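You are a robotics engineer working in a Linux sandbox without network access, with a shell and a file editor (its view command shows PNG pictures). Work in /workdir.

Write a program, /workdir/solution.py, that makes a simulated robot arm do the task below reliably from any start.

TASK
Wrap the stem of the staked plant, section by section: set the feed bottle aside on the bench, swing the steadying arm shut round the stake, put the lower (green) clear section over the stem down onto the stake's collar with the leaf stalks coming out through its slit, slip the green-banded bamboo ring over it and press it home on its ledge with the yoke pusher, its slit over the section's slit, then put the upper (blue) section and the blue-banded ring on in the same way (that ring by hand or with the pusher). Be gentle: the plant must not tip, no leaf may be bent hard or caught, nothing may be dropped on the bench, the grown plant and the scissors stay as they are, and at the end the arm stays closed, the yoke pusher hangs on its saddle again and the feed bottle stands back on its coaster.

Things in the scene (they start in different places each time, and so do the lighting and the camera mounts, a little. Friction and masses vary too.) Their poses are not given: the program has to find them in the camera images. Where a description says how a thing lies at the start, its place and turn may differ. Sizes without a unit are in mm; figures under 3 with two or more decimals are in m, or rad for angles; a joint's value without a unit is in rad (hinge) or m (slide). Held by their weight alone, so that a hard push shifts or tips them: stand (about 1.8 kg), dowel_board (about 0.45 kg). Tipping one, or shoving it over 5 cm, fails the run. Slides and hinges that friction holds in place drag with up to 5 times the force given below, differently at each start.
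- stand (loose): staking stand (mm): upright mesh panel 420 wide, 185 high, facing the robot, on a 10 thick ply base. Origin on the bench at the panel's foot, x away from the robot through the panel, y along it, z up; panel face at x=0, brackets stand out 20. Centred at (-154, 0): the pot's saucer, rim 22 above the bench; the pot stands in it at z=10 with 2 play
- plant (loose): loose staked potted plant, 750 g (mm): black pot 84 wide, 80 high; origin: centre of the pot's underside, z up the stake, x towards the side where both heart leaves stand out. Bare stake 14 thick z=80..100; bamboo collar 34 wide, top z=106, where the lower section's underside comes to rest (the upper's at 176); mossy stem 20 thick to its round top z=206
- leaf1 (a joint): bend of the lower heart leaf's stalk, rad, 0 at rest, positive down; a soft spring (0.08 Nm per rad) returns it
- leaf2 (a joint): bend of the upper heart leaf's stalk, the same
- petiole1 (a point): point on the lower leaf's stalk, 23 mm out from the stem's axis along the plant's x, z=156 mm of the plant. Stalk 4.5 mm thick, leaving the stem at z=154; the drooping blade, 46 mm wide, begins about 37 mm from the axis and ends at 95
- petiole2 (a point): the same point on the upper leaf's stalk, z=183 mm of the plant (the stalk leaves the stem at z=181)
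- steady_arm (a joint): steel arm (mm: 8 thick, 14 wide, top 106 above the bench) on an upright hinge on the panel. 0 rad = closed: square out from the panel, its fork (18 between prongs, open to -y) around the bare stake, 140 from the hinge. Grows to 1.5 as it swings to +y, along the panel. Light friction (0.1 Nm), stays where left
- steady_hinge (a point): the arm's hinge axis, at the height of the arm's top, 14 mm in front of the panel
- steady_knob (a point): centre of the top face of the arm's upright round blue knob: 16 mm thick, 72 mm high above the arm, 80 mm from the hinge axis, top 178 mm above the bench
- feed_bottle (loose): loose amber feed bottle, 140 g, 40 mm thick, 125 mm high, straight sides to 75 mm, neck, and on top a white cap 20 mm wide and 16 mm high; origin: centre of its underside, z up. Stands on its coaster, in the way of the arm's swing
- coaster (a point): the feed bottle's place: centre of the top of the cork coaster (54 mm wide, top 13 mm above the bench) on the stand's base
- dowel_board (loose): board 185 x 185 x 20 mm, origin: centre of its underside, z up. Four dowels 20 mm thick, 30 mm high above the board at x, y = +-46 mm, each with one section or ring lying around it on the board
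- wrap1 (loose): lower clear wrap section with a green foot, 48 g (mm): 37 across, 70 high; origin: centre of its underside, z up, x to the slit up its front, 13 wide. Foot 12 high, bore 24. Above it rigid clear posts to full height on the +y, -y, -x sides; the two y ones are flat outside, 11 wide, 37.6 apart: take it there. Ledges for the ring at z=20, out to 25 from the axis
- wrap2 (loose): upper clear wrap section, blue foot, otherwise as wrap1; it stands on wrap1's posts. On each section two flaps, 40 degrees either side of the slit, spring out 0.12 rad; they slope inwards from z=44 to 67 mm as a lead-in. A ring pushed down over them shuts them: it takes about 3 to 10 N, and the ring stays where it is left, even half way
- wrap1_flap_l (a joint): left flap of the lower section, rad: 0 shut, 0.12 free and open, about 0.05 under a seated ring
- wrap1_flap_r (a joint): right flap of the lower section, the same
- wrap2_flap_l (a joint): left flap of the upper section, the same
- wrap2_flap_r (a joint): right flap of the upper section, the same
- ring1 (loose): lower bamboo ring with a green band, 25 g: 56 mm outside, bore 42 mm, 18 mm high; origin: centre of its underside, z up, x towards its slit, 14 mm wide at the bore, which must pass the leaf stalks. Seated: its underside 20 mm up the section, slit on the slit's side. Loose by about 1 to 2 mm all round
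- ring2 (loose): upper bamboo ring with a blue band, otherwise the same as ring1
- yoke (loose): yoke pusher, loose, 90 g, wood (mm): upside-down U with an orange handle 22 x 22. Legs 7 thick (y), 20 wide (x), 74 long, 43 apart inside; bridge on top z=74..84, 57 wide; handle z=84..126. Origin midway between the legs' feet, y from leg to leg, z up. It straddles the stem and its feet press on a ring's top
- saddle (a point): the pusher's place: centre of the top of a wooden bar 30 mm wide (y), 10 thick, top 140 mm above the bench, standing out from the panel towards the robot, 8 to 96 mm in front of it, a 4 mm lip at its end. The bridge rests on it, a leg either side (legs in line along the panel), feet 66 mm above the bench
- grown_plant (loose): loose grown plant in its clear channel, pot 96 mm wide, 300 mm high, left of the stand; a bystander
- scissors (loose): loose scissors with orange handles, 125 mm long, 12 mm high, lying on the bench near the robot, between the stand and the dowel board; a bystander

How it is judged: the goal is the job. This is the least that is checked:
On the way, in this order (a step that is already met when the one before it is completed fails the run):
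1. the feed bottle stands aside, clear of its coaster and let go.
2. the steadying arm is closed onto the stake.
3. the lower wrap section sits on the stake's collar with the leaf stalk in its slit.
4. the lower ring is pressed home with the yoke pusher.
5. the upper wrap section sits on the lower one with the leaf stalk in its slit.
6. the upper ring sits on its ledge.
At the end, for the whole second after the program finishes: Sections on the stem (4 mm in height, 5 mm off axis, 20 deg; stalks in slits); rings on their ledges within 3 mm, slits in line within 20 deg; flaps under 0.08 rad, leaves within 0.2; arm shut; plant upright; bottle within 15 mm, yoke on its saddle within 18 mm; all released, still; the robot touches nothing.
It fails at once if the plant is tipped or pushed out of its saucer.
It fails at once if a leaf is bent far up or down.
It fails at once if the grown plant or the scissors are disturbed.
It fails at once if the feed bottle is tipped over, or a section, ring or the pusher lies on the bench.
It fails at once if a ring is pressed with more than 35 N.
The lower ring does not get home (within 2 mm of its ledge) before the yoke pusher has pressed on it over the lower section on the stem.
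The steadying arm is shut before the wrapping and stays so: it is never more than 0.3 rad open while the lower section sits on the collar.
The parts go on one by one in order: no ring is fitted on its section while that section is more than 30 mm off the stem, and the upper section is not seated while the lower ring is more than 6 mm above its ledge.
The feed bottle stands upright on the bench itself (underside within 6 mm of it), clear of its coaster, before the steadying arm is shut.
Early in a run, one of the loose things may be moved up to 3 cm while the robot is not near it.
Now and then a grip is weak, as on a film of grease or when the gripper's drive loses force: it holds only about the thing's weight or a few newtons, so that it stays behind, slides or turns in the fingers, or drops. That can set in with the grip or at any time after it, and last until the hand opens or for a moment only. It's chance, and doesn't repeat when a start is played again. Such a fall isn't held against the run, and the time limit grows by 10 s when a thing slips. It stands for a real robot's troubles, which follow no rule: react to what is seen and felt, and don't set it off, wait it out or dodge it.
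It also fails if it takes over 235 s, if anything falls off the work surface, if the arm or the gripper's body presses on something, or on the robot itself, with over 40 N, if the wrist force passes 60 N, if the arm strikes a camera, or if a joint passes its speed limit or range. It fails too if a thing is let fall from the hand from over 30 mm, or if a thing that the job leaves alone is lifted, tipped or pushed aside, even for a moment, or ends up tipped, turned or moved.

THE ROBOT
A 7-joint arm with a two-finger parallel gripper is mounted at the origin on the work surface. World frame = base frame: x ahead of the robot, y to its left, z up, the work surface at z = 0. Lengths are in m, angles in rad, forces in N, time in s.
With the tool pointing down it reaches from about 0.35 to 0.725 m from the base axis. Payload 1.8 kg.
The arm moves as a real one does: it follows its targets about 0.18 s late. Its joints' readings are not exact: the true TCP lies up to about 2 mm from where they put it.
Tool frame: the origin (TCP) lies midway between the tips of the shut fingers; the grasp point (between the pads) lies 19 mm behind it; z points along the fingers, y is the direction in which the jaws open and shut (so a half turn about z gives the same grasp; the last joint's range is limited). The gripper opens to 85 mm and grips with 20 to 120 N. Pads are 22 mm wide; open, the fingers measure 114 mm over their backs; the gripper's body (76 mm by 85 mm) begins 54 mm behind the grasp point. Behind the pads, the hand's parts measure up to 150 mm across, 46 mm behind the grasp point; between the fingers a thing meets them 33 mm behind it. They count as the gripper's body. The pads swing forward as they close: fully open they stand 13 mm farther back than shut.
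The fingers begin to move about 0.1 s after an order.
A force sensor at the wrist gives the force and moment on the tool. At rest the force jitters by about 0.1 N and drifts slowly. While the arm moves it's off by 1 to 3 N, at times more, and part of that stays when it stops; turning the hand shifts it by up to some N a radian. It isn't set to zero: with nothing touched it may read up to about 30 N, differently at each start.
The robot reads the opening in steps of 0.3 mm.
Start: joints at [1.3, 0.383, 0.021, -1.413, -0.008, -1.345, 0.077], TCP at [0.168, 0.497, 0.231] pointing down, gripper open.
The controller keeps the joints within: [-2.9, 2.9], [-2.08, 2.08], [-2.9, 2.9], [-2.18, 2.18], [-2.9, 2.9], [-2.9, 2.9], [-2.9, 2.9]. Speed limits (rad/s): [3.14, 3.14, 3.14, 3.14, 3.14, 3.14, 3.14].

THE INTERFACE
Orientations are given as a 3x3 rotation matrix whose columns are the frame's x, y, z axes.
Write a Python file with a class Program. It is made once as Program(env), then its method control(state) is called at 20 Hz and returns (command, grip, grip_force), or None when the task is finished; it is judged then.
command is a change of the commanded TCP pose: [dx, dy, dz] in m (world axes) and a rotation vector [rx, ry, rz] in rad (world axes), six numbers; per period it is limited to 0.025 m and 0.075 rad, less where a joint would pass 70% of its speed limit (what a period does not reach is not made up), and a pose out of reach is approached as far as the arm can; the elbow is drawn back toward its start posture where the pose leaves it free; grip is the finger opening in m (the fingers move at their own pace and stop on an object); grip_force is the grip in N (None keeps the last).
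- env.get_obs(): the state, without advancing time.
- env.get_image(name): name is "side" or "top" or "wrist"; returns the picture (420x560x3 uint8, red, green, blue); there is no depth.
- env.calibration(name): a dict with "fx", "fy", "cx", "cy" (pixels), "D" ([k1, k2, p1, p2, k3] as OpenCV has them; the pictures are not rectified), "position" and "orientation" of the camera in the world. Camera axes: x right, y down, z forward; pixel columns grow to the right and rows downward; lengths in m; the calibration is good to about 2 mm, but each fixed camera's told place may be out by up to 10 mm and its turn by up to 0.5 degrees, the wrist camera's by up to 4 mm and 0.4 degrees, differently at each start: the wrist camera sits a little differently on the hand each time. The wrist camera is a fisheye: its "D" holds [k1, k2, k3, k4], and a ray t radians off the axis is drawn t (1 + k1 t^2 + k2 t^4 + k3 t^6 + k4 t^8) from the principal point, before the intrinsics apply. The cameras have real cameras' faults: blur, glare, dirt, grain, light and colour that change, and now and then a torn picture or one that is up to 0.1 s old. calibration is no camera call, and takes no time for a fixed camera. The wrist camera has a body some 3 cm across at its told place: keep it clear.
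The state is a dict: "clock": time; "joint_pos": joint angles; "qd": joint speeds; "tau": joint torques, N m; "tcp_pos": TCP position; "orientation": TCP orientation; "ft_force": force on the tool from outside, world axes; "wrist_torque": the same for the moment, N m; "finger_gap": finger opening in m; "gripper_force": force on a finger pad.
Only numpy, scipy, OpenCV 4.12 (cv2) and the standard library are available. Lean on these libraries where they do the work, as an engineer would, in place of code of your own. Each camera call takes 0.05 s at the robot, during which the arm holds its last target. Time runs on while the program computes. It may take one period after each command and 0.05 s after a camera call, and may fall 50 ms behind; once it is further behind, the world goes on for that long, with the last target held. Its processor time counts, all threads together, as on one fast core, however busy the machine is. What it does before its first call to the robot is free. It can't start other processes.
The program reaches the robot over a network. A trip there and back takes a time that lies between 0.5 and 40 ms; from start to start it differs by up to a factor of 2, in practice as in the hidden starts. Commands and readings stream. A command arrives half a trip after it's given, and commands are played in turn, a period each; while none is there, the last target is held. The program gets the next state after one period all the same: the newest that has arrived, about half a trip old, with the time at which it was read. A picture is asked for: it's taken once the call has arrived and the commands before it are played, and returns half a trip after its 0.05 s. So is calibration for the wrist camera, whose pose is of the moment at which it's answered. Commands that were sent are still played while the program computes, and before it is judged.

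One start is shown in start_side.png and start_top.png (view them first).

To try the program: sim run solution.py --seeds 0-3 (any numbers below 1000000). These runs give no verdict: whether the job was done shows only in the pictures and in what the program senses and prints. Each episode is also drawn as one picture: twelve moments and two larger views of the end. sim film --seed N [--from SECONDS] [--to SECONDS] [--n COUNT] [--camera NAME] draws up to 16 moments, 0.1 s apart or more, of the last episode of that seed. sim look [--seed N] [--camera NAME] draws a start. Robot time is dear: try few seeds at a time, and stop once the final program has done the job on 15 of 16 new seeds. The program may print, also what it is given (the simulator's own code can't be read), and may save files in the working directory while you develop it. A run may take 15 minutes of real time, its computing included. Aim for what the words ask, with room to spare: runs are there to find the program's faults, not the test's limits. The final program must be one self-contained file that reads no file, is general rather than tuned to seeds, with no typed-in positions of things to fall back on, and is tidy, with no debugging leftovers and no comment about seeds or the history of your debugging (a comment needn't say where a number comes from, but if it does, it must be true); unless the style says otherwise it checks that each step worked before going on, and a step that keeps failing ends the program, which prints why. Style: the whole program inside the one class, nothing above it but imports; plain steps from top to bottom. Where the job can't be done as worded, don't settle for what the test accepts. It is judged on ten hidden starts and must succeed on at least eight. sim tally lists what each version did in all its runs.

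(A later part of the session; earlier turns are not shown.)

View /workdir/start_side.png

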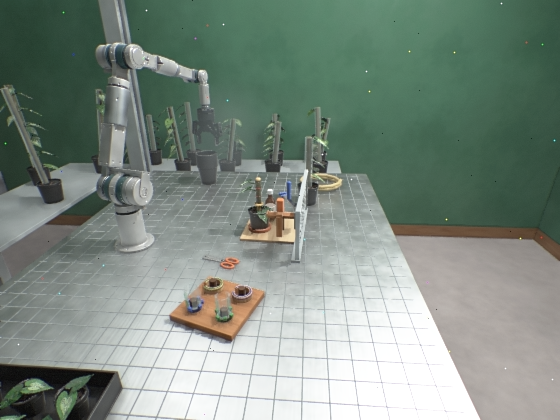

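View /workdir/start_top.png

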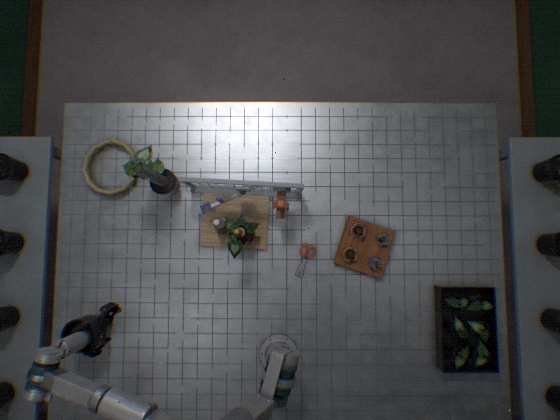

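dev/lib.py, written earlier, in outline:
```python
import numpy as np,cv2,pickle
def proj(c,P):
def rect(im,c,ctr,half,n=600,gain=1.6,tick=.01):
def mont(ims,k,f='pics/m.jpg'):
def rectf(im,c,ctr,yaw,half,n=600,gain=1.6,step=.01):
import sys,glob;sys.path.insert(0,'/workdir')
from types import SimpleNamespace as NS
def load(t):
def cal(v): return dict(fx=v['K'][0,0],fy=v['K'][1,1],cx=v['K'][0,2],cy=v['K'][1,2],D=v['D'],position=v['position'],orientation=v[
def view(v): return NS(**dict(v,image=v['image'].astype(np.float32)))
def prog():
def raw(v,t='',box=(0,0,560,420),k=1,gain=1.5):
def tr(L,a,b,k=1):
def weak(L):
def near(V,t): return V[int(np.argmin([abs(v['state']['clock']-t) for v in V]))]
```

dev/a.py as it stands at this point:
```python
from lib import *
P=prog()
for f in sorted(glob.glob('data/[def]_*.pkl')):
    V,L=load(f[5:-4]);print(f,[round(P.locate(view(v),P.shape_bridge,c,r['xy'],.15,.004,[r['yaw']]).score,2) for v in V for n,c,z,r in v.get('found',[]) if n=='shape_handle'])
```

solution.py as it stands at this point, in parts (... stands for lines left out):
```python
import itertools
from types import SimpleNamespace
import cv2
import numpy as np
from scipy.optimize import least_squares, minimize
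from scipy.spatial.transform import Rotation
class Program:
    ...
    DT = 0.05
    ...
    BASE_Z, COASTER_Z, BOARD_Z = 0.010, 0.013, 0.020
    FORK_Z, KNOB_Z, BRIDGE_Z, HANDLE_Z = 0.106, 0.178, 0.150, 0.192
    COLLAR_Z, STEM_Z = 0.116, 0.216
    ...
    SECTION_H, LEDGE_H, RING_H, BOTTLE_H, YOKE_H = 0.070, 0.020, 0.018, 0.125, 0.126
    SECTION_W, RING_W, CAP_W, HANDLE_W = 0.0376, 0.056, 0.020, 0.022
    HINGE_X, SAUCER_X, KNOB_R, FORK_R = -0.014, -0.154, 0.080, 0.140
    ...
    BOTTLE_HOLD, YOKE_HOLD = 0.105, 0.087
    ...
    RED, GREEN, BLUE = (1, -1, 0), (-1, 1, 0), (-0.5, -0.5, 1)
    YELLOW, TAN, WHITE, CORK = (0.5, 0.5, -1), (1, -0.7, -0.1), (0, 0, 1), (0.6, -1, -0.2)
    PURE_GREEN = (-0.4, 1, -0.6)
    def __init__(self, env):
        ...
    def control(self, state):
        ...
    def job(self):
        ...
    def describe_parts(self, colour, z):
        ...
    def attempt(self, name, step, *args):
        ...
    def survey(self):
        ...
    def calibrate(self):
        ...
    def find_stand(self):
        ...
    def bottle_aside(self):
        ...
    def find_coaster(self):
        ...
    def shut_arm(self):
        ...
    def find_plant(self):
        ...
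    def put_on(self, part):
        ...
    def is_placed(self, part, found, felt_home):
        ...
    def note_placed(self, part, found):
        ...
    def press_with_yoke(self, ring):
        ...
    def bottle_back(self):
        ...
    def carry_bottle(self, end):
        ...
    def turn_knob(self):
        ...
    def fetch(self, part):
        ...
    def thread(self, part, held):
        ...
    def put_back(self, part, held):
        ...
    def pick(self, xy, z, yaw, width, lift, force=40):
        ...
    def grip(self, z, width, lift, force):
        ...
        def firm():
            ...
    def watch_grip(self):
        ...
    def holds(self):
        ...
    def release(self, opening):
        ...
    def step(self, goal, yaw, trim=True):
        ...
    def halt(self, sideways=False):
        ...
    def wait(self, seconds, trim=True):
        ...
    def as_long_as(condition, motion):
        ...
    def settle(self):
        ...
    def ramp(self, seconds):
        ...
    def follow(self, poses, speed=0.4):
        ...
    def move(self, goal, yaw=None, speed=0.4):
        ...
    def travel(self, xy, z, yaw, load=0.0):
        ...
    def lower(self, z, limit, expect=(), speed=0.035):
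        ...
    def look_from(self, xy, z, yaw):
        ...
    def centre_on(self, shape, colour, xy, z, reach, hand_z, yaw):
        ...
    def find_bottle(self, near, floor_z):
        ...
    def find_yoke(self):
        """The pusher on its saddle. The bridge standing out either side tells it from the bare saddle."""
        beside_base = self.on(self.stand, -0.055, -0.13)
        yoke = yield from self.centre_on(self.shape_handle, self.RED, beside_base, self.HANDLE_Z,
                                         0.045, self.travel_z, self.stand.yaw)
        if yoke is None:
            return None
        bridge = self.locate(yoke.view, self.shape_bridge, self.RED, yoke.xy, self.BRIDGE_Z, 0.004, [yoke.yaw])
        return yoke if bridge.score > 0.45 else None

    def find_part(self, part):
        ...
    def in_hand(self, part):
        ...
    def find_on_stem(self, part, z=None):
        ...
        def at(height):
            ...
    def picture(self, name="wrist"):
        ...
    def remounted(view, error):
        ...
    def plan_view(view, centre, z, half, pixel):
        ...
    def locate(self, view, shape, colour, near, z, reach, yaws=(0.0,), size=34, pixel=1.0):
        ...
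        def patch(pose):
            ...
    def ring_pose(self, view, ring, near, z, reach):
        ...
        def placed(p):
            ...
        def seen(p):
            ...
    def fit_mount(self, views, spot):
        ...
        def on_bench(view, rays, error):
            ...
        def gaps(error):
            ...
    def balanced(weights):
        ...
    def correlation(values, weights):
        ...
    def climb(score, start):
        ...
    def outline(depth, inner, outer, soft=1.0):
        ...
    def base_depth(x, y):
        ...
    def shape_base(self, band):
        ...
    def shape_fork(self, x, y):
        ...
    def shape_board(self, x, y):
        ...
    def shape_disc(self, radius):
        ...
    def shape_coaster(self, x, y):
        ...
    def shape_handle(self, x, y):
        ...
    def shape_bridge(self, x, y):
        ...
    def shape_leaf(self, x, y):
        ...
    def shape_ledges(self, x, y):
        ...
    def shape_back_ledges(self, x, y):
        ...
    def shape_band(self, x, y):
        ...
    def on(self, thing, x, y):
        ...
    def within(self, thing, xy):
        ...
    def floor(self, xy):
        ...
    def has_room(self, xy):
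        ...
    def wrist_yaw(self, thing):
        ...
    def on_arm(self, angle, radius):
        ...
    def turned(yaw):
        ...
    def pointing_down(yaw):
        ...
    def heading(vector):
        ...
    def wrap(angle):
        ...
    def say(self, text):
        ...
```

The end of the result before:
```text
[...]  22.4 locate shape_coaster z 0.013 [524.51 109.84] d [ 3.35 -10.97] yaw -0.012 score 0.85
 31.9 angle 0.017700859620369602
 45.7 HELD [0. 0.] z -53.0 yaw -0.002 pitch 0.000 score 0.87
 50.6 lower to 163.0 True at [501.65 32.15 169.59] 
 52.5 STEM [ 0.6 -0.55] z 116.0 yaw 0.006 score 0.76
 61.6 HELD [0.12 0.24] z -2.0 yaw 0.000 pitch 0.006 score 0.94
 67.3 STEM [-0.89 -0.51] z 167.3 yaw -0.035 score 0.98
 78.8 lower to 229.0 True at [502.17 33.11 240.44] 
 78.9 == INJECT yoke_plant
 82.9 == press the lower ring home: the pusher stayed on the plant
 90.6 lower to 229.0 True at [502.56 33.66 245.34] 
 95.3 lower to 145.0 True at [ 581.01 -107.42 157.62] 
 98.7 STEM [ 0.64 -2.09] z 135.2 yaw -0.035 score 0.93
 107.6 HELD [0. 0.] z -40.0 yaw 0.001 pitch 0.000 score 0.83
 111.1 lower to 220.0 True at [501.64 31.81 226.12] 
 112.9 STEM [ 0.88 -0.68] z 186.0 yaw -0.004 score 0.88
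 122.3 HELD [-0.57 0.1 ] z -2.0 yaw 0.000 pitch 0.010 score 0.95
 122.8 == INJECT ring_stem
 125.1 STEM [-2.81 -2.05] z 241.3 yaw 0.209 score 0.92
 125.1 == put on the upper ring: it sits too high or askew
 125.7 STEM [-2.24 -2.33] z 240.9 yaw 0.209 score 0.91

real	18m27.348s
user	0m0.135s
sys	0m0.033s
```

```bash
cd /workdir; cat > dev/a.py <<'E'
from lib import *
V,L=load('g_433');txt('g_433',58.8,78);tr(L,65.8,67.4,2);tr(L,71.2,72.8,2)
V,L=load('g_451');txt('g_451',125,132);tr(L,126,132,2)
V,L=load('e_451');txt('e_451',0,140)
E
python3 dev/a.py | grep -v "locate\| ring \["; uptime; ps aux --sort=-%cpu | head -5
```

```text
65.8 lower to 73.0 (6,) {'speed': 0.05} False at [ 487.05 -286.83 74.11] dxy [0. 0.]
66.9 lower to 73.0 (3, [0.073]) {} False at [ 487.19 -287.04 72.43] dxy [0. 0.]
67.4 == put on the lower section: the grip did not hold
71.2 lower to 73.0 (6,) {'speed': 0.05} False at [ 488.37 -284.87 73.71] dxy [0. 0.]
72.3 lower to 73.0 (3, [0.073]) {} False at [ 487.02 -287.28 72.87] dxy [0. 0.]
72.8 == put on the lower section: the grip did not hold
76.9 lower to 73.0 (6,) {'speed': 0.05} False at [ 486.53 -286.89 73.91] dxy [0. 0.]

65.83 p 487.1 -286.8 74.1 ez -1.1 F 0.0 0.0 0.0 T 0.000 0.000 0.000 gap 55.7 gf 0
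65.93 p 487.3 -286.9 73.5 ez -0.5 F -0.0 -0.2 0.4 T 0.005 -0.008 0.001 gap 55.7 gf 0
66.03 p 487.4 -286.9 73.3 ez -0.3 F -0.1 -0.2 0.3 T 0.019 -0.001 -0.003 gap 44.7 gf 0
66.13 p 487.2 -287.2 73.5 ez -0.5 F -0.2 0.0 8.2 T 0.121 -0.087 -0.010 gap 36.5 gf 43
66.23 p 487.1 -287.1 73.5 ez -0.5 F 0.3 -0.0 3.9 T 0.016 0.030 -0.009 gap 36.5 gf 43
66.33 p 487.1 -287.1 73.5 ez 2.3 F 0.1 0.2 3.6 T -0.027 0.032 -0.016 gap 36.5 gf 43
66.43 p 487.1 -287.0 73.0 ez 0.1 F -0.1 -0.2 1.0 T -0.035 0.048 -0.012 gap 37.2 gf 15
66.53 p 487.1 -287.1 73.0 ez 0.1 F -0.1 -0.0 1.2 T -0.017 0.025 -0.006 gap 37.2 gf 14
66.63 p 487.1 -287.0 72.9 ez 0.1 F -0.1 -0.0 1.1 T -0.048 0.040 -0.019 gap 37.2 gf 14
66.73 p 487.1 -287.0 72.7 ez 0.3 F -0.1 -0.2 1.3 T -0.060 0.031 -0.009 gap 37.2 gf 14
66.83 p 487.2 -287.0 72.6 ez 0.4 F -0.3 -0.0 1.4 T -0.045 0.032 -0.011 gap 37.2 gf 14
66.93 p 487.2 -287.0 72.4 ez 0.0 F -0.2 -0.1 1.5 T -0.049 0.023 0.001 gap 37.2 gf 14
67.03 p 487.2 -287.0 72.3 ez 0.1 F -0.3 -0.4 1.6 T -0.047 0.039 -0.012 gap 37.2 gf 14
67.13 p 487.2 -287.0 72.0 ez 0.4 F -0.1 -0.6 1.6 T -0.060 0.028 -0.018 gap 37.2 gf 14
67.23 p 487.3 -287.0 72.0 ez 0.4 F -0.3 -0.6 1.5 T -0.056 0.040 -0.015 gap 37.2 gf 21
67.33 p 487.5 -285.6 71.5 ez 1.0 F 0.0 -0.2 -0.3 T 0.006 0.004 -0.009 gap 47.8 gf 0

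71.22 p 488.4 -284.9 73.7 ez -0.7 F 0.0 0.0 0.0 T 0.000 0.000 0.000 gap 55.7 gf 0
71.32 p 488.1 -285.4 73.1 ez -0.1 F 0.2 -0.0 0.3 T 0.012 -0.007 -0.002 gap 55.7 gf 0
71.42 p 487.7 -286.2 73.0 ez 0.0 F 0.0 -0.2 0.3 T 0.011 0.001 0.011 gap 44.7 gf 0
71.52 p 487.2 -286.9 73.1 ez -0.1 F -0.5 -0.3 6.2 T 0.141 -0.107 0.022 gap 36.5 gf 43
71.62 p 487.2 -286.9 73.2 ez -0.2 F -0.2 0.2 2.8 T 0.064 -0.060 0.012 gap 36.5 gf 42
71.72 p 487.2 -287.0 73.1 ez 2.6 F -0.1 -0.0 1.6 T 0.014 -0.038 0.020 gap 36.5 gf 42
71.82 p 487.2 -287.1 72.9 ez -0.0 F -0.1 0.1 0.1 T 0.007 -0.002 0.011 gap 37.5 gf 3
71.92 p 487.1 -287.1 72.9 ez -0.0 F -0.1 0.1 0.4 T 0.027 -0.027 0.012 gap 37.5 gf 2
72.02 p 487.1 -287.1 72.9 ez 0.1 F -0.1 0.0 0.5 T 0.027 -0.032 0.019 gap 37.5 gf 2
72.12 p 487.1 -287.1 72.8 ez 0.2 F 0.0 0.1 0.1 T 0.022 -0.019 0.013 gap 37.5 gf 2
72.22 p 487.1 -287.1 72.8 ez 0.2 F -0.0 0.2 0.1 T 0.028 -0.014 0.022 gap 37.5 gf 2
72.32 p 487.0 -287.3 72.9 ez 0.0 F -0.1 0.2 -0.0 T 0.021 -0.029 0.018 gap 37.5 gf 2
72.42 p 487.0 -287.4 72.9 ez -0.0 F -0.3 0.1 0.1 T -0.001 -0.022 0.026 gap 37.5 gf 2
72.52 p 487.0 -287.4 72.9 ez 0.0 F -0.1 0.0 0.3 T 0.010 -0.006 0.015 gap 37.5 gf 2
72.62 p 486.8 -287.4 73.0 ez -0.1 F -0.2 -0.3 0.3 T -0.039 -0.007 0.008 gap 36.8 gf 24
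72.72 p 486.6 -286.9 72.8 ez 0.1 F -0.1 0.3 0.6 T 0.020 -0.005 0.007 gap 47.8 gf 0

125.1 STEM [-2.81 -2.05] z 241.3 yaw 0.209 score 0.92
125.1 == put on the upper ring: it sits too high or askew
125.7 STEM [-2.24 -2.33] z 240.9 yaw 0.209 score 0.91
128.2 lower to 242.9 (6,) {'speed': 0.05} False at [499.14 28.97 243.89] dxy [0. 0.]

126.03 p 437.0 48.6 280.5 ez 2.4 F 0.0 0.0 0.0 T 0.000 0.000 0.000 gap 69.1 gf 0
126.12 p 436.8 48.7 280.8 ez 2.1 F 0.4 0.3 -0.6 T -0.001 0.011 0.007 gap 66.4 gf 0
126.22 p 440.4 49.1 282.8 ez 0.1 F -0.2 -0.2 0.5 T -0.024 0.038 -0.001 gap 66.0 gf 0
126.33 p 449.4 46.7 283.3 ez -0.4 F -0.1 -0.1 0.4 T -0.017 0.034 -0.025 gap 66.0 gf 0
126.42 p 462.7 41.9 283.5 ez -0.6 F -0.9 -0.5 -0.1 T -0.011 0.038 -0.047 gap 66.0 gf 0
126.53 p 477.3 37.4 283.4 ez -0.5 F 0.8 0.3 0.3 T -0.025 0.014 -0.069 gap 66.0 gf 0
126.62 p 491.0 33.1 283.2 ez -0.2 F 1.4 0.6 0.3 T -0.004 -0.098 -0.075 gap 66.0 gf 0
126.72 p 496.7 27.8 283.2 ez -0.3 F 0.7 -1.7 0.2 T -0.145 -0.017 -0.078 gap 66.0 gf 0
126.83 p 498.5 30.2 283.1 ez -0.1 F 0.2 0.4 0.3 T -0.024 0.023 -0.090 gap 66.0 gf 0
126.92 p 499.1 31.4 283.2 ez -0.2 F 0.0 0.1 0.3 T -0.075 0.031 -0.086 gap 66.0 gf 0
127.03 p 499.3 31.9 283.1 ez -0.1 F 0.1 0.1 0.1 T -0.051 0.028 -0.105 gap 66.0 gf 0
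127.12 p 499.5 31.9 283.0 ez -0.0 F 0.1 0.1 0.0 T -0.065 0.023 -0.092 gap 66.0 gf 0
127.22 p 499.6 31.4 282.9 ez -4.9 F 0.1 0.0 0.2 T -0.060 0.026 -0.105 gap 66.0 gf 0
127.33 p 499.6 30.1 282.6 ez -9.7 F -0.1 -0.2 -0.2 T -0.062 0.029 -0.089 gap 66.0 gf 0
127.42 p 500.5 28.8 281.1 ez -13.2 F -0.1 -0.4 1.1 T -0.061 0.023 -0.091 gap 66.0 gf 0
127.53 p 500.4 27.9 276.1 ez -13.2 F -0.3 0.3 0.4 T -0.055 0.026 -0.080 gap 66.0 gf 0
127.62 p 500.0 26.8 270.7 ez -12.8 F -0.0 0.1 0.5 T -0.054 0.035 -0.091 gap 66.0 gf 0
127.72 p 499.6 26.6 265.4 ez -12.4 F 0.1 0.3 0.8 T -0.063 0.025 -0.108 gap 66.0 gf 0
127.83 p 499.4 26.9 260.2 ez -12.2 F 0.1 0.1 0.1 T -0.064 0.023 -0.098 gap 66.0 gf 0
127.92 p 499.3 27.5 255.0 ez -12.1 F -0.1 0.0 0.1 T -0.055 0.030 -0.093 gap 66.0 gf 0
128.03 p 499.2 27.9 249.9 ez -7.0 F 0.3 0.2 0.1 T -0.061 0.033 -0.087 gap 66.0 gf 0
128.12 p 499.1 28.5 245.7 ez -2.7 F -0.1 0.0 -0.1 T -0.061 0.033 -0.091 gap 66.0 gf 0
128.22 p 499.1 29.0 243.9 ez -0.9 F 0.1 0.1 0.1 T -0.053 0.008 -0.117 gap 66.0 gf 0
128.32 p 499.2 29.4 243.3 ez -0.3 F 0.1 0.1 0.3 T -0.044 0.027 -0.083 gap 66.0 gf 0
128.43 p 499.4 29.9 243.2 ez -0.3 F 0.0 -0.0 1.8 T 0.058 0.051 -0.086 gap 56.1 gf 45

0.1 == survey the bench: done
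8.2 mount [ 0.19 0.07 1.09 -4.24 -5.41 -4.07] 0.2128953218284435
8.2 == calibrate the wrist camera: done
10.2 angle 1.1538664524967164
10.2 == find the stand: done
14.8 lower to 118.0 (6,) {'speed': 0.05} False at [521.43 120.02 118.01] dxy [0. 0.]
18.3 lower to 99.0 (2.5, [0.105]) {} True at [409.58 186.5 104.7 ] dxy [0. 0.]
20.5 == set the bottle aside: done
22.0 angle 1.156439660077937
22.0 == find the coaster: done
25.8 lower to 156.0 (5,) {'speed': 0.05} False at [613.67 97.87 158.15] dxy [0. 0.]
31.5 angle 0.011724184676330296
31.5 == shut the steadying arm: done
35.4 == find the stem and leaves: done
41.7 lower to 73.0 (6,) {'speed': 0.05} False at [ 483.22 -170.13 74.26] dxy [0. 0.]
45.4 HELD [0. 0.] z -53.0 yaw 0.001 pitch 0.000 score 0.85
50.3 lower to 163.0 (3, [np.float64(0.263), np.float64(0.16799999999999998)], 0.035) {} True at [501.26 31.5 169.61] dxy [0. 0.]
52.2 STEM [ 0.21 -0.65] z 116.0 yaw 0.013 score 0.76
52.2 == put on the lower section: done
57.6 lower to 22.0 (6,) {'speed': 0.05} False at [ 395.83 -201.32 22.58] dxy [0. 0.]
61.4 HELD [ 0.17 -0.64] z -2.0 yaw 0.000 pitch 0.011 score 0.94
65.2 lower to 170.0 (12, [np.float64(0.186)], 0.028) {} False at [501.7 31.32 169.75] dxy [0. 0.]
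67.0 STEM [-0.54 -0.43] z 167.1 yaw -0.035 score 0.98
67.0 == slip on the lower ring: done
71.4 lower to 153.0 (6,) {'speed': 0.05} False at [ 580.54 -108.55 153.46] dxy [0. 0.]
78.5 lower to 229.0 (18, [0.236], 0.022) {} True at [501.55 30.85 240.49] dxy [0. 0.]
83.4 lower to 145.0 (3, [0.153], 0.05) {} True at [ 580.95 -108.38 152.79] dxy [0. 0.]
87.0 STEM [ 1.13 -1.53] z 134.7 yaw 0.000 score 0.93
87.0 == press the lower ring home: done
92.1 lower to 60.0 (6,) {'speed': 0.05} False at [ 514.92 -256.01 60.66] dxy [0. 0.]
95.7 HELD [0. 0.] z -40.0 yaw 0.004 pitch 0.000 score 0.83
99.4 lower to 220.0 (3, [np.float64(0.25), np.float64(0.225)], 0.035) {} True at [501.26 30.98 225.97] dxy [0. 0.]
101.2 STEM [ 0.79 -1.2 ] z 186.0 yaw -0.006 score 0.87
101.2 == put on the upper section: done
106.6 lower to 22.0 (6,) {'speed': 0.05} False at [ 427.09 -287.79 22.55] dxy [0. 0.]
110.3 HELD [-0.48 -0.79] z -2.0 yaw 0.000 pitch 0.007 score 0.95
114.3 lower to 197.3 (17, [np.float64(0.256), np.float64(0.2023333333333333)], 0.028) {} True at [504.33 30.3 207.86] dxy [0. 0.]
116.4 STEM [ 1.42 -0.99] z 206.3 yaw -0.000 score 0.97
116.4 == put on the upper ring: done
121.1 lower to 105.0 (6,) {'speed': 0.05} False at [409.49 186.19 105.4 ] dxy [0. 0.]
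124.9 lower to 112.0 (2.5, [0.118]) {} True at [523.66 109.7 117.55] dxy [0. 0.]
127.2 == put the bottle back: done

 10:23:53 up  4:29,  0 users,  load average: 1.21, 1.35, 1.15
USER       PID %CPU %MEM    VSZ   RSS TTY      STAT START   TIME COMMAND
agent    19288  100  0.0   7112  4168 ?        R    10:23   0:00 ps aux --sort=-%cpu
root     14859  1.8  0.0      0     0 ?        I    10:05   0:20 [kdamond.0]
```

```bash
cd /workdir; sed -i 's/return yoke if bridge.score > 0.45 else None/return yoke if yoke.score + bridge.score > 1.35 else None/' solution.py; sed -n 1,560p solution.py | cut -c1-170 | head -c 29000
```

```text
import itertools
from types import SimpleNamespace

import cv2
import numpy as np
from scipy.optimize import least_squares, minimize
from scipy.spatial.transform import Rotation


class Program:
    """Wraps the staked plant. The job is the list of steps in job().

    Steps are generators that yield one arm command per period. Lengths are in m,
    except in the shape_* outlines, which are in mm. The hand always points down;
    its yaw is the heading of the tool's x axis, the side the wrist camera is on.
    A section's or ring's yaw is that of the hand holding it: its slit faces -x.
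    """

    DT = 0.05

    # Heights above the bench.
    BASE_Z, COASTER_Z, BOARD_Z = 0.010, 0.013, 0.020
    FORK_Z, KNOB_Z, BRIDGE_Z, HANDLE_Z = 0.106, 0.178, 0.150, 0.192
    COLLAR_Z, STEM_Z = 0.116, 0.216

    # Sizes of things.
    SECTION_H, LEDGE_H, RING_H, BOTTLE_H, YOKE_H = 0.070, 0.020, 0.018, 0.125, 0.126
    SECTION_W, RING_W, CAP_W, HANDLE_W = 0.0376, 0.056, 0.020, 0.022
    HINGE_X, SAUCER_X, KNOB_R, FORK_R = -0.014, -0.154, 0.080, 0.140

    # Height of the TCP above the underside of the thing it holds.
    BOTTLE_HOLD, YOKE_HOLD = 0.105, 0.087

    # Weights on red, green and blue that make a colour stand out.
    RED, GREEN, BLUE = (1, -1, 0), (-1, 1, 0), (-0.5, -0.5, 1)
    YELLOW, TAN, WHITE, CORK = (0.5, 0.5, -1), (1, -0.7, -0.1), (0, 0, 1), (0.6, -1, -0.2)
    PURE_GREEN = (-0.4, 1, -0.6)

    def __init__(self, env):
        self.env = env
        self.state = env.get_obs()
        self.goal = np.array(self.state["tcp_pos"], float)
        self.yaw = self.heading(self.state["orientation"][:, 0])
        self.start_xy = self.goal[:2].copy()
        self.recent_goals = []
        self.recent_tcps = []
        self.board_view = self.bottle_xy = self.section_xy = self.saddle = None
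        self.yoke_on_plant = self.ring_pressed = False
        self.opening, self.grip_force, self.held_width = 0.085, 20, None
        self.mount_error = np.zeros(6)
        self.camera_in_hand = self.state["orientation"].T @ (env.calibration("wrist")["position"] - self.goal)
        self.travel_z = self.STEM_Z + 0.025
        self.steps = self.job()

    def control(self, state):
        self.state = state
        self.recent_tcps = self.recent_tcps[-3:] + [state["tcp_pos"]]
        self.watch_grip()
        try:
            command = next(self.steps)
        except StopIteration:
            return None
        except RuntimeError as reason:
            self.say(f"giving up: {reason}")
            return None
        return command, self.opening, self.grip_force

    # ------------------------------------------------------------------ the job

    def job(self):
        lower_section, lower_ring = self.describe_parts(self.PURE_GREEN, self.COLLAR_Z)
        upper_section, upper_ring = self.describe_parts(self.BLUE, self.COLLAR_Z + self.SECTION_H)
        yield from self.attempt("survey the bench", self.survey)
        yield from self.attempt("calibrate the wrist camera", self.calibrate)
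        yield from self.attempt("find the stand", self.find_stand)
        yield from self.attempt("set the bottle aside", self.bottle_aside)
        yield from self.attempt("find the coaster", self.find_coaster)
        yield from self.attempt("shut the steadying arm", self.shut_arm)
        yield from self.attempt("find the stem and leaves", self.find_plant)
        yield from self.attempt("put on the lower section", self.put_on, lower_section)
        yield from self.attempt("slip on the lower ring", self.put_on, lower_ring)
        yield from self.attempt("press the lower ring home", self.press_with_yoke, lower_ring)
        yield from self.attempt("put on the upper section", self.put_on, upper_section)
        yield from self.attempt("put on the upper ring", self.put_on, upper_ring)
        yield from self.attempt("put the bottle back", self.bottle_back)

    def describe_parts(self, colour, z):
        """The section that rests at height z, and its ring. mark is the height of a part's coloured
        face and hold that of the TCP, above its underside; entry and seat are the heights of its
        underside where it starts onto the plant and where the hand leaves it."""
        top = z + self.SECTION_H
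        low = top < self.STEM_Z  # the stem stands out above, and keeps the hand from going deep
        section = SimpleNamespace(is_ring=False, colour=colour, shape=self.shape_ledges, width=self.SECTION_W,
                                  mark=self.LEDGE_H, hold=0.053 if low else 0.04, entry=self.STEM_Z - 0.006,
                                  seat=z, part_way=False, push=3, top=top, home=None, carried=False)
        ring = SimpleNamespace(is_ring=True, colour=colour, shape=self.shape_band, width=self.RING_W,
                               mark=self.RING_H, hold=0.002, entry=top - 0.002,
                               seat=top - 0.018 if low else z + self.LEDGE_H, part_way=low, push=12 if low else 15,
                               top=top, home=None, carried=False)
        return section, ring

    def attempt(self, name, step, *args):
        """Run a step until it works. A step returns None, or what went wrong."""
        for _ in range(5):
            problem = yield from step(*args)
            self.say(f"{name}: {problem or 'done'}")
            if not problem:
                return
        raise RuntimeError(f"could not {name}: {problem}")

    def survey(self):
        """Find the stand and the dowel board roughly, from the top camera."""
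        yield from self.wait(0.1)
        view = self.picture("top")
        below = view.position[:2]
        self.stand = self.locate(view, self.shape_base(20), self.YELLOW, below, self.BASE_Z,
                                 0.45, np.arange(-0.6, 0.61, 0.1), size=260, pixel=5)
        self.board = self.locate(view, self.shape_board, self.RED, below, self.BOARD_Z,
                                 0.6, np.arange(-0.8, 0.8, 0.1), size=160, pixel=5)
        if min(self.stand.score, self.board.score) < 0.5:
            return "the stand or the dowel board is not seen"

    def calibrate(self):
        """Find how the wrist camera sits on the hand: the bench must look the same from every pose."""
        spot = self.turned(-0.32) @ self.start_xy * 0.88  # on the way from the start pose to the work
        views = []
        for dx, dy, turn in [(-0.05, 0.1, 1.3), (0.03, 0, 1.0), (-0.03, 0.08, -0.8), (0.04, -0.01, -1.1)]:
            yield from self.move([*(spot + [dx, dy]), 0.19], self.heading(spot) + turn)
            yield from self.settle()
            views.append(self.picture())
        self.mount_error, misfit = self.fit_mount(views, spot)
        if misfit > 0.001:
            self.mount_error = np.zeros(6)
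            return "the views of the bench disagree"
        self.camera_in_hand += self.state["orientation"].T @ views[-1].orientation @ self.mount_error[:3]

    def find_stand(self):
        """Measure the stand, which may have shifted, and its steadying arm's angle."""
        view = yield from self.look_from(self.on(self.stand, -0.09, 0.03), self.travel_z, self.stand.yaw)
        rough = self.locate(view, self.shape_base(20), self.YELLOW, self.stand.xy, self.BASE_Z,
                            0.06, self.stand.yaw + np.arange(-0.3, 0.31, 0.1), size=270, pixel=5)
        stand = self.locate(view, self.shape_base(7), self.YELLOW, rough.xy, self.BASE_Z,
                            0.006, [rough.yaw], size=270, pixel=1.5)
        if stand.score < 0.4:
            return "the stand's base is not seen"
        self.stand, self.stand_view = stand, view
        knob = self.locate(view, self.shape_disc(8), self.BLUE, self.on_arm(0.75, 0.06), self.KNOB_Z, 0.06, size=14, pixel=0.7)
        self.arm_angle = self.wrap(stand.yaw - self.heading(self.on_arm(0, 0) - knob.xy))
        if self.arm_angle > 0.5:
            fork = self.locate(view, self.shape_fork, self.BLUE, self.on_arm(self.arm_angle, self.FORK_R), self.FORK_Z,
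                               0.035, stand.yaw - self.arm_angle + np.arange(-0.2, 0.21, 0.1))
            self.arm_angle = self.wrap(stand.yaw - self.heading(self.on_arm(0, 0) - fork.xy))
        if knob.score < 0.4:
            return "the steadying arm is not seen"
        self.knob_xy = knob.xy

    def bottle_aside(self):
        if self.bottle_xy is None:
            bottle = yield from self.find_bottle(self.on_arm(0.6, self.FORK_R + 0.01), self.COASTER_Z)
            if bottle is None:
                return "the bottle is not seen in the arm's way"
            self.bottle_xy, self.bottle_seen = bottle.xy, True
            self.coaster = self.within(self.stand, bottle.xy)
        return (yield from self.carry_bottle(self.on(self.stand, -0.255, 0.15)))  # just off the stand's base

    def find_coaster(self):
        """Centre the bottle's place on the bare coaster. If the cork doesn't show, it stays where the bottle stood."""
        problem = yield from self.find_stand()
        if problem:
            return problem
        for reach in (0.016, 0.045):
            cork = self.locate(self.stand_view, self.shape_coaster, self.CORK, self.on(self.stand, *self.coaster),
                               self.COASTER_Z, reach, [self.stand.yaw])
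            if cork.score > 0.5 and np.linalg.norm(cork.xy - self.on(self.stand, self.SAUCER_X, 0)) > 0.07:
                self.coaster = self.within(self.stand, cork.xy)
                return None

    def shut_arm(self):
        self.opening = 0.028
        yield from self.travel(self.on_arm(self.arm_angle, self.KNOB_R), self.KNOB_Z + 0.01, self.stand.yaw - self.arm_angle)
        blocked = yield from self.lower(self.KNOB_Z - 0.022, 5, speed=0.05)
        if not blocked:
            yield from self.turn_knob()
        yield from self.release(0.032)
        problem = yield from self.find_stand()
        if problem or abs(self.arm_angle) > 0.035:
            return problem or f"the arm stands at {self.arm_angle:.2f} rad"

    def find_plant(self):
        """Measure the stem's tip from two opposite sides, with the hand turned as for the wrapping."""
        xy = self.on(self.stand, self.SAUCER_X, 0)
        view = yield from self.look_from(xy, self.travel_z, self.stand.yaw)
        leaf = self.locate(view, self.shape_leaf, self.GREEN, xy, 0.19, 0,
                           self.stand.yaw + np.arange(-1.3, 1.3, 0.04), size=90)
        tips, yaws = [], []
        for side in (0.035, -0.035):
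            view = yield from self.look_from(self.on(leaf, side, 0), self.travel_z, leaf.yaw)
            tip = self.locate(view, self.shape_disc(9.8), self.TAN, xy, self.STEM_Z - 0.009, 0.01, size=16, pixel=0.5)
            tips.append(tip)
            yaws.append(self.locate(view, self.shape_leaf, self.GREEN, tip.xy, 0.19, 0, [leaf.yaw], size=90).yaw)
        if min(leaf.score, tips[0].score, tips[1].score) < 0.4:
            return "the stem's tip or the leaves are not seen"
        if np.linalg.norm(tips[0].xy - tips[1].xy) > 0.003 or np.ptp(yaws) > 0.12:
            return "the two views disagree"
        self.plant = SimpleNamespace(xy=(tips[0].xy + tips[1].xy) / 2, yaw=np.mean(yaws))

    def put_on(self, part):
        """Put a section or ring on the plant. One that an earlier try left askew there is taken as it sits."""
        left = (yield from self.find_on_stem(part)) if part.carried else None
        if left and self.is_placed(part, left, False):
            return self.note_placed(part, left)
        if left:
            z = max(left.z + part.hold, self.STEM_Z - 0.048)
            problem = yield from self.pick(left.xy, z, left.yaw, part.width, 0.004)
        else:
            problem = yield from self.fetch(part)
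        if problem:
            return problem
        part.carried, felt_home = True, False
        held = yield from self.in_hand(part)
        if self.holds():
            if not left and (held.score < 0.35 or abs(held.pitch) > 0.15 or held.stand_moved):
                yield from self.put_back(part, held)
                return "the stand has moved" if held.stand_moved else "it turned in the fingers"
            height = yield from self.thread(part, held)
            if height > part.seat + 0.015 and self.holds() and (height > part.entry - 0.005 or not part.is_ring):
                yield from self.put_back(part, held)
                return "it caught on the way down"
            felt_home = abs(height - part.seat) < 0.002
        yield from self.release(part.width + 0.013)
        self.travel_z = max(self.travel_z, part.top + 0.025)
        found = yield from self.find_on_stem(part)
        if found is None:
            part.carried = False
            return "it slipped out of the hand"
        if not self.is_placed(part, found, felt_home):
            return "it sits too high or askew"
        return self.note_placed(part, found)

    def is_placed(self, part, found, felt_home):
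        """Heights are seen less well than they are felt, and a section's less well than a ring's."""
        allowed = 0.012 if part.part_way else 0.006 if felt_home or not part.is_ring else 0.0018
        return found.z - part.seat < allowed and abs(found.yaw - self.plant.yaw) < 0.15

    def note_placed(self, part, found):
        if not part.is_ring:
            self.section_xy = found.xy

    def press_with_yoke(self, ring):
        ledge = self.COLLAR_Z + self.LEDGE_H
        hang_z = self.HANDLE_Z - self.YOKE_H + self.YOKE_HOLD
        home_z = ledge + self.RING_H + self.YOKE_HOLD
        clear_z = ring.top + self.YOKE_H - 0.01
        if self.yoke_on_plant:
            yoke = yield from self.centre_on(self.shape_handle, self.RED, self.plant.xy, ledge + self.RING_H + self.YOKE_H,
                                             0.02, clear_z + 0.04, self.plant.yaw)
            if yoke is None:
                raise RuntimeError("the pusher has fallen off the plant")
            self.opening = 0.04
            yield from self.travel(yoke.xy, clear_z, self.plant.yaw, self.YOKE_H)
            problem = yield from self.grip(home_z + 0.005, self.HANDLE_W, 0.004, force=70)
        else:
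            yoke = yield from self.find_yoke()
            if yoke is None:
                return "the pusher is not on its saddle"
            self.saddle = yoke.xy if self.saddle is None else self.saddle
            problem = yield from self.pick(yoke.xy, hang_z, self.stand.yaw, self.HANDLE_W, 0.06, force=70)
            if not problem:
                yield from self.travel(self.section_xy, clear_z, self.plant.yaw, self.YOKE_H - 0.02)
        if problem:
            return problem

        pressed_z = np.inf
        if self.holds():
            if (yield from self.lower(home_z - 0.012, 18, [home_z - 0.005], 0.022)):
                pressed_z = self.goal[2]
            yield from self.move([*self.goal[:2], clear_z], speed=0.07)
        if self.holds():
            yield from self.travel(self.saddle, hang_z + 0.035, self.stand.yaw, self.YOKE_H - 0.02)
        if self.holds():
            yield from self.lower(hang_z - 0.008, 3, [hang_z], 0.05)
            pressed_z -= np.clip(self.goal[2] - hang_z, -0.003, 0.04)  # how far it has slid in the fingers
        self.ring_pressed = self.ring_pressed or pressed_z < home_z + 0.0015
        self.yoke_on_plant = np.linalg.norm(self.last_held - self.plant.xy) < 0.02
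        yield from self.release(0.04)
        if self.yoke_on_plant:
            yield from self.move([*self.goal[:2], clear_z + 0.04])
            return "the pusher stayed on the plant"

        yoke = yield from self.find_yoke()
        if yoke is None or np.linalg.norm(yoke.xy - self.saddle) > 0.008:
            return "the pusher does not hang in its place"
        found = yield from self.find_on_stem(ring, ledge)
        if not self.ring_pressed or found is None or found.z > ledge + 0.007:
            return "the ring is not home"
        if abs(found.yaw - self.plant.yaw) > 0.35:
            raise RuntimeError("the lower ring has turned out of line, below the hand's reach")

    def bottle_back(self):
        self.bottle_seen = False
        return (yield from self.carry_bottle(self.on(self.stand, *self.coaster)))

    # ------------------------------------------------------------------ handling

    def carry_bottle(self, end):
        """Carry the bottle by its cap, just above the base, with the jaws turned away from the plant."""
        if not self.bottle_seen:
            bottle = yield from self.find_bottle(self.bottle_xy, self.floor(self.bottle_xy))
            if bottle is None:
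                return "the bottle is not seen standing"
            self.bottle_xy = bottle.xy
        start_z, end_z = (self.floor(xy) + self.BOTTLE_HOLD for xy in (self.bottle_xy, end))
        lift = self.COASTER_Z + self.BOTTLE_HOLD + (0.01 if end_z > start_z else 0.006) - start_z
        problem = yield from self.pick(self.bottle_xy, start_z, self.stand.yaw + 1.05, self.CAP_W, lift)
        self.bottle_seen = False
        if problem:
            return problem
        yield from self.as_long_as(self.holds, self.move([*end, self.goal[2]], speed=0.13))
        if self.holds():
            yield from self.lower(end_z - 0.006, 2.5, [end_z])
        self.bottle_xy = self.last_held
        yield from self.release(0.04)
        bottle = yield from self.find_bottle(self.bottle_xy, self.floor(self.bottle_xy))
        if bottle:
            self.bottle_xy, self.bottle_seen = bottle.xy, True
        if bottle is None or np.linalg.norm(bottle.xy - end) > 0.006:
            return "the bottle does not stand where it should"

    def turn_knob(self):
        """A push on the knob would slide the stand if the hinge is stiff, so grip it hard, turn with it,
        and lean on it with 10 N to hold the stand on the bench. Stop if the grip won't bear that."""
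        unloaded, z = self.state["ft_force"][2], self.goal[2]
        self.opening, self.grip_force = 0, 90
        yield from self.wait(0.35, trim=False)
        for done in np.r_[np.zeros(6), self.ramp(0.5 + 1.3 * abs(self.arm_angle)), np.ones(5)]:
            lean = self.state["ft_force"][2] - unloaded
            if done > 0.05 and (lean < 4 or self.state["gripper_force"] < 30):
                return
            angle = self.arm_angle * (1 - done)
            z += 4e-5 * np.clip(lean - 10, -8, 8)
            yield self.step([*self.on_arm(angle, self.KNOB_R), z], self.stand.yaw - angle, trim=False)
        for _ in range(14):  # the robot gives under the hinge's drag: make that up
            short = np.clip(self.on_arm(0, self.KNOB_R) - self.state["tcp_pos"][:2], -0.004, 0.004)
            yield self.step([*(self.goal[:2] + 0.15 * short), z], self.yaw, trim=False)

    def fetch(self, part):
        """Take a section or ring from where it lies and bring it above the stem."""
        found = yield from self.find_part(part)
        if found is None:
            return "it is not seen upright and within reach"
        part.home = part.home or found
        problem = yield from self.pick(found.xy, self.floor(found.xy) + part.hold, found.yaw, part.width, 0.04)
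        if problem:
            return problem
        load = 0 if part.is_ring else self.SECTION_H - 0.02
        above = max(self.STEM_Z, part.entry) + 0.025 + load
        yield from self.travel(self.plant.xy, above, self.plant.yaw, load)

    def thread(self, part, held):
        """Lower the held part onto the plant, trying beside the spot if it catches as it enters.
        Returns the height at which its underside stopped."""
        axis = (self.section_xy if part.is_ring else self.plant.xy) - held.xy
        entry, seat = part.entry - held.z, part.seat - held.z
        give = 0 if part.part_way else part.push / 3000  # the robot gives about 1 mm for 3 N
        bottom, expect = (seat, [entry]) if part.part_way else (seat - give - 0.005, [entry, seat - give])
        if not part.is_ring:
            bottom = min(bottom, part.seat + part.hold - 0.006)
        start = self.goal[2] - 0.01 if self.goal[2] > entry + 0.02 else self.goal[2]
        for shift in 0.0017 * np.array([(0, 0), (-1, 0), (1, 0), (0, 1), (0, -1)]):
            yield from self.move([*(axis + self.turned(self.plant.yaw) @ shift), start], self.plant.yaw - held.yaw)
            if self.holds():
                yield from self.lower(max(bottom, self.STEM_Z - 0.053), part.push, expect, 0.028 if part.is_ring else 0.035)
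            if abs(self.goal[2] - entry) > 0.007 or not self.holds():
                break
            start = self.goal[2] + 0.007
            yield from self.move([*self.goal[:2], start])
        return self.goal[2] + held.z

    def put_back(self, part, held):
        """Set a ring down round its dowel or a section between the dowels, and measure the plant anew."""
        xy, yaw = (part.home.xy, part.home.yaw) if part.is_ring else (self.board.xy, self.board.yaw)
        yield from self.move([*self.goal[:2], self.travel_z + part.hold], speed=0.08)
        yield from self.travel(xy, self.BOARD_Z + part.hold + 0.04, yaw, part.hold)
        yield from self.lower(self.BOARD_Z + part.hold - 0.003, 3, [self.BOARD_Z - held.z])
        yield from self.release(part.width + 0.01)
        part.carried, self.board_view = False, None
        before = self.stand
        yield from self.attempt("find the stand", self.find_stand)
        if self.section_xy is None:
            yield from self.attempt("find the stem and leaves", self.find_plant)
        else:
            self.plant.yaw += self.stand.yaw - before.yaw
            self.plant.xy = self.on(self.stand, *self.within(before, self.plant.xy))
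            self.section_xy = self.on(self.stand, *self.within(before, self.section_xy))

    def pick(self, xy, z, yaw, width, lift, force=40):
        self.opening = min(width + 0.018, 0.066)
        yield from self.travel(xy, z + 0.04, yaw)
        return (yield from self.grip(z, width, lift, force))

    def grip(self, z, width, lift, force):
        """Go down to z, grip a thing of the given width and lift it straight up.
        If the grip feels weak, set the thing down again. Returns None, or what went wrong."""
        opening = self.opening

        def firm():
            return self.holds() and self.state["finger_gap"] < width + 0.002 and self.state["gripper_force"] > force / 2

        if (yield from self.lower(z, 6, speed=0.05)):
            return "the fingers met something on the way down"
        self.opening, self.grip_force, self.held_width = 0, force, width
        yield from self.wait(0.45, trim=False)
        yield from self.as_long_as(firm, self.move([*self.goal[:2], z + lift], speed=0.08))
        if firm():
            return None
        if self.goal[2] > z + 0.001 and self.holds():
            yield self.halt()
            yield from self.lower(z, 3, [z])
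            if self.holds() and self.goal[2] > z + 0.025:
                return None  # it rests on top of its dowel: not a place to let go
        yield from self.release(opening)
        return "the grip did not hold"

    def watch_grip(self):
        """Note where the held thing was last felt. If it has slipped out, open before the fingers shut on anything else."""
        if not self.holds():
            return
        if self.state["finger_gap"] > self.held_width - 0.005:
            self.last_held = np.array(self.state["tcp_pos"][:2])
        else:
            self.opening, self.held_width = self.held_width + 0.013, None

    def holds(self):
        return self.held_width is not None

    def release(self, opening):
        """Take the strain off the arm, then open the fingers."""
        yield self.halt(sideways=True)
        yield from self.wait(0.15, trim=False)
        self.opening, self.grip_force, self.held_width = opening, 20, None
        yield from self.wait(0.3, trim=False)

    # ------------------------------------------------------------------ motion

    def step(self, goal, yaw, trim=True):
        """One period's command. On axes whose goal is at rest it also trims the arm's standing error."""
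        goal = np.array(goal, float)
        command = np.r_[goal - self.goal, 0, 0, yaw - self.yaw]
        self.goal, self.yaw = goal, yaw
        self.recent_goals = self.recent_goals[-8:] + [np.r_[goal, 0.2 * yaw]]
        moved = np.ptp(self.recent_goals, axis=0)
        if trim and moved.max() < 0.02:
            command[:3] += 0.12 * (goal - self.state["tcp_pos"]) * (moved[:3] < 0.001)
            if moved[3] < 0.001:
                error = self.pointing_down(yaw) @ self.state["orientation"].T
                command[3:] += 0.12 * Rotation.from_matrix(error).as_rotvec()
        return command

    def halt(self, sideways=False):
        """The command that takes the goal back to where the hand is."""
        back = (self.state["tcp_pos"] - self.goal) * [sideways, sideways, 1]
        return self.step(self.goal + back / max(1, np.linalg.norm(back) / 0.02), self.yaw, trim=False)

    def wait(self, seconds, trim=True):
        for _ in range(round(seconds / self.DT)):
            yield self.step(self.goal, self.yaw, trim)

    @staticmethod
    def as_long_as(condition, motion):
        while condition() and (command := next(motion, None)) is not None:
            yield command

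    def settle(self):
        """Wait until the hand is at rest near its goal."""
        yield from self.wait(0.2)
        for _ in range(20):
            if np.linalg.norm(self.goal - self.state["tcp_pos"]) < 0.002 and np.ptp(self.recent_tcps, axis=0).max() < 0.0006:
                break
            yield from self.wait(self.DT)

    def ramp(self, seconds):
        """Progress from 0 to 1 in each period, starting and ending softly."""
        speed = np.sin(np.linspace(0, np.pi, int(seconds / self.DT) + 3)[1:-1]) ** 0.8
        return np.cumsum(speed) / speed.sum()

    def follow(self, poses, speed=0.4):
        """Run through (x, y, z, yaw) poses in straight lines, with the corners slightly rounded."""
        steps = np.zeros((0, 4))
        for leg in np.diff([np.r_[self.goal, self.yaw], *poses], axis=0):
            distance, turn = np.linalg.norm(leg[:3]), abs(leg[3])
            seconds = max(1.45 * distance / speed, 1.9 * distance ** 0.5, 1.1 * turn, 0.8 * turn ** 0.5)
            more = np.outer(np.diff(self.ramp(seconds), prepend=0), leg)
            overlap = min(4, len(steps) // 2, len(more) // 2)
            steps[len(steps) - overlap:] += more[:overlap]
            steps = np.vstack([steps, more[overlap:]])
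        for change in steps:
            yield self.step(self.goal + change[:3], self.yaw + change[3])

    def move(self, goal, yaw=None, speed=0.4):
        yield from self.follow([[*goal, self.yaw if yaw is None else yaw]], speed)

    def travel(self, xy, z, yaw, load=0.0):
        """Go up, across and down, high enough for a load that hangs this far below the TCP."""
        over_board = max(np.linalg.norm(p - self.board.xy) for p in (xy, self.goal[:2])) < 0.16 and max(z, self.goal[2]) < 0.15
        height = max(z, (0.115 if over_board else self.travel_z) + load)
        yield from self.follow([[*self.goal[:2], max(height, self.goal[2]), self.yaw], [*xy, height, yaw], [*xy, z, yaw]])

    def lower(self, z, limit, expect=(), speed=0.035):
        """Go down to z, slowly at the heights where a contact is expected.
        Stop and return True if something pushes back with more than limit. Stop too if the load is lost."""
        loaded = self.holds()
        yield from self.settle()
        unloaded = self.state["ft_force"][2]
        arrived, touched = 0, False
        while arrived < 6 and self.holds() == loaded:
            slow = any(-0.003 < self.goal[2] - height < 0.005 for height in expect)
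            next_z = max(z, self.goal[2] - (0.01 if slow else speed) * self.DT)
            yield self.step([*self.goal[:2], next_z], self.yaw, trim=not touched)
            push = self.state["ft_force"][2] - unloaded
            arrived, touched = arrived + (next_z == z), touched or push > 1.5
            if push > limit:
                yield self.halt()
                return True
        return False

    # ------------------------------------------------------------------ looking

    def look_from(self, xy, z, yaw):
        """A wrist picture with the camera straight above xy and the TCP at height z."""
        yield from self.travel(xy - (self.pointing_down(yaw) @ self.camera_in_hand)[:2], z, yaw)
        yield from self.settle()
        return self.picture()

    def centre_on(self, shape, colour, xy, z, reach, hand_z, yaw):
        """Locate a thing's top face, moving until the camera is above it."""
        for _ in range(3):
            view = yield from self.look_from(xy, hand_z, yaw)
            found = self.locate(view, shape, colour, xy, z, reach, [yaw], size=18, pixel=0.7)
            if found.score < 0.5:
                return None
            if np.linalg.norm(found.xy - xy) < 0.016:
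                found.view = view
```

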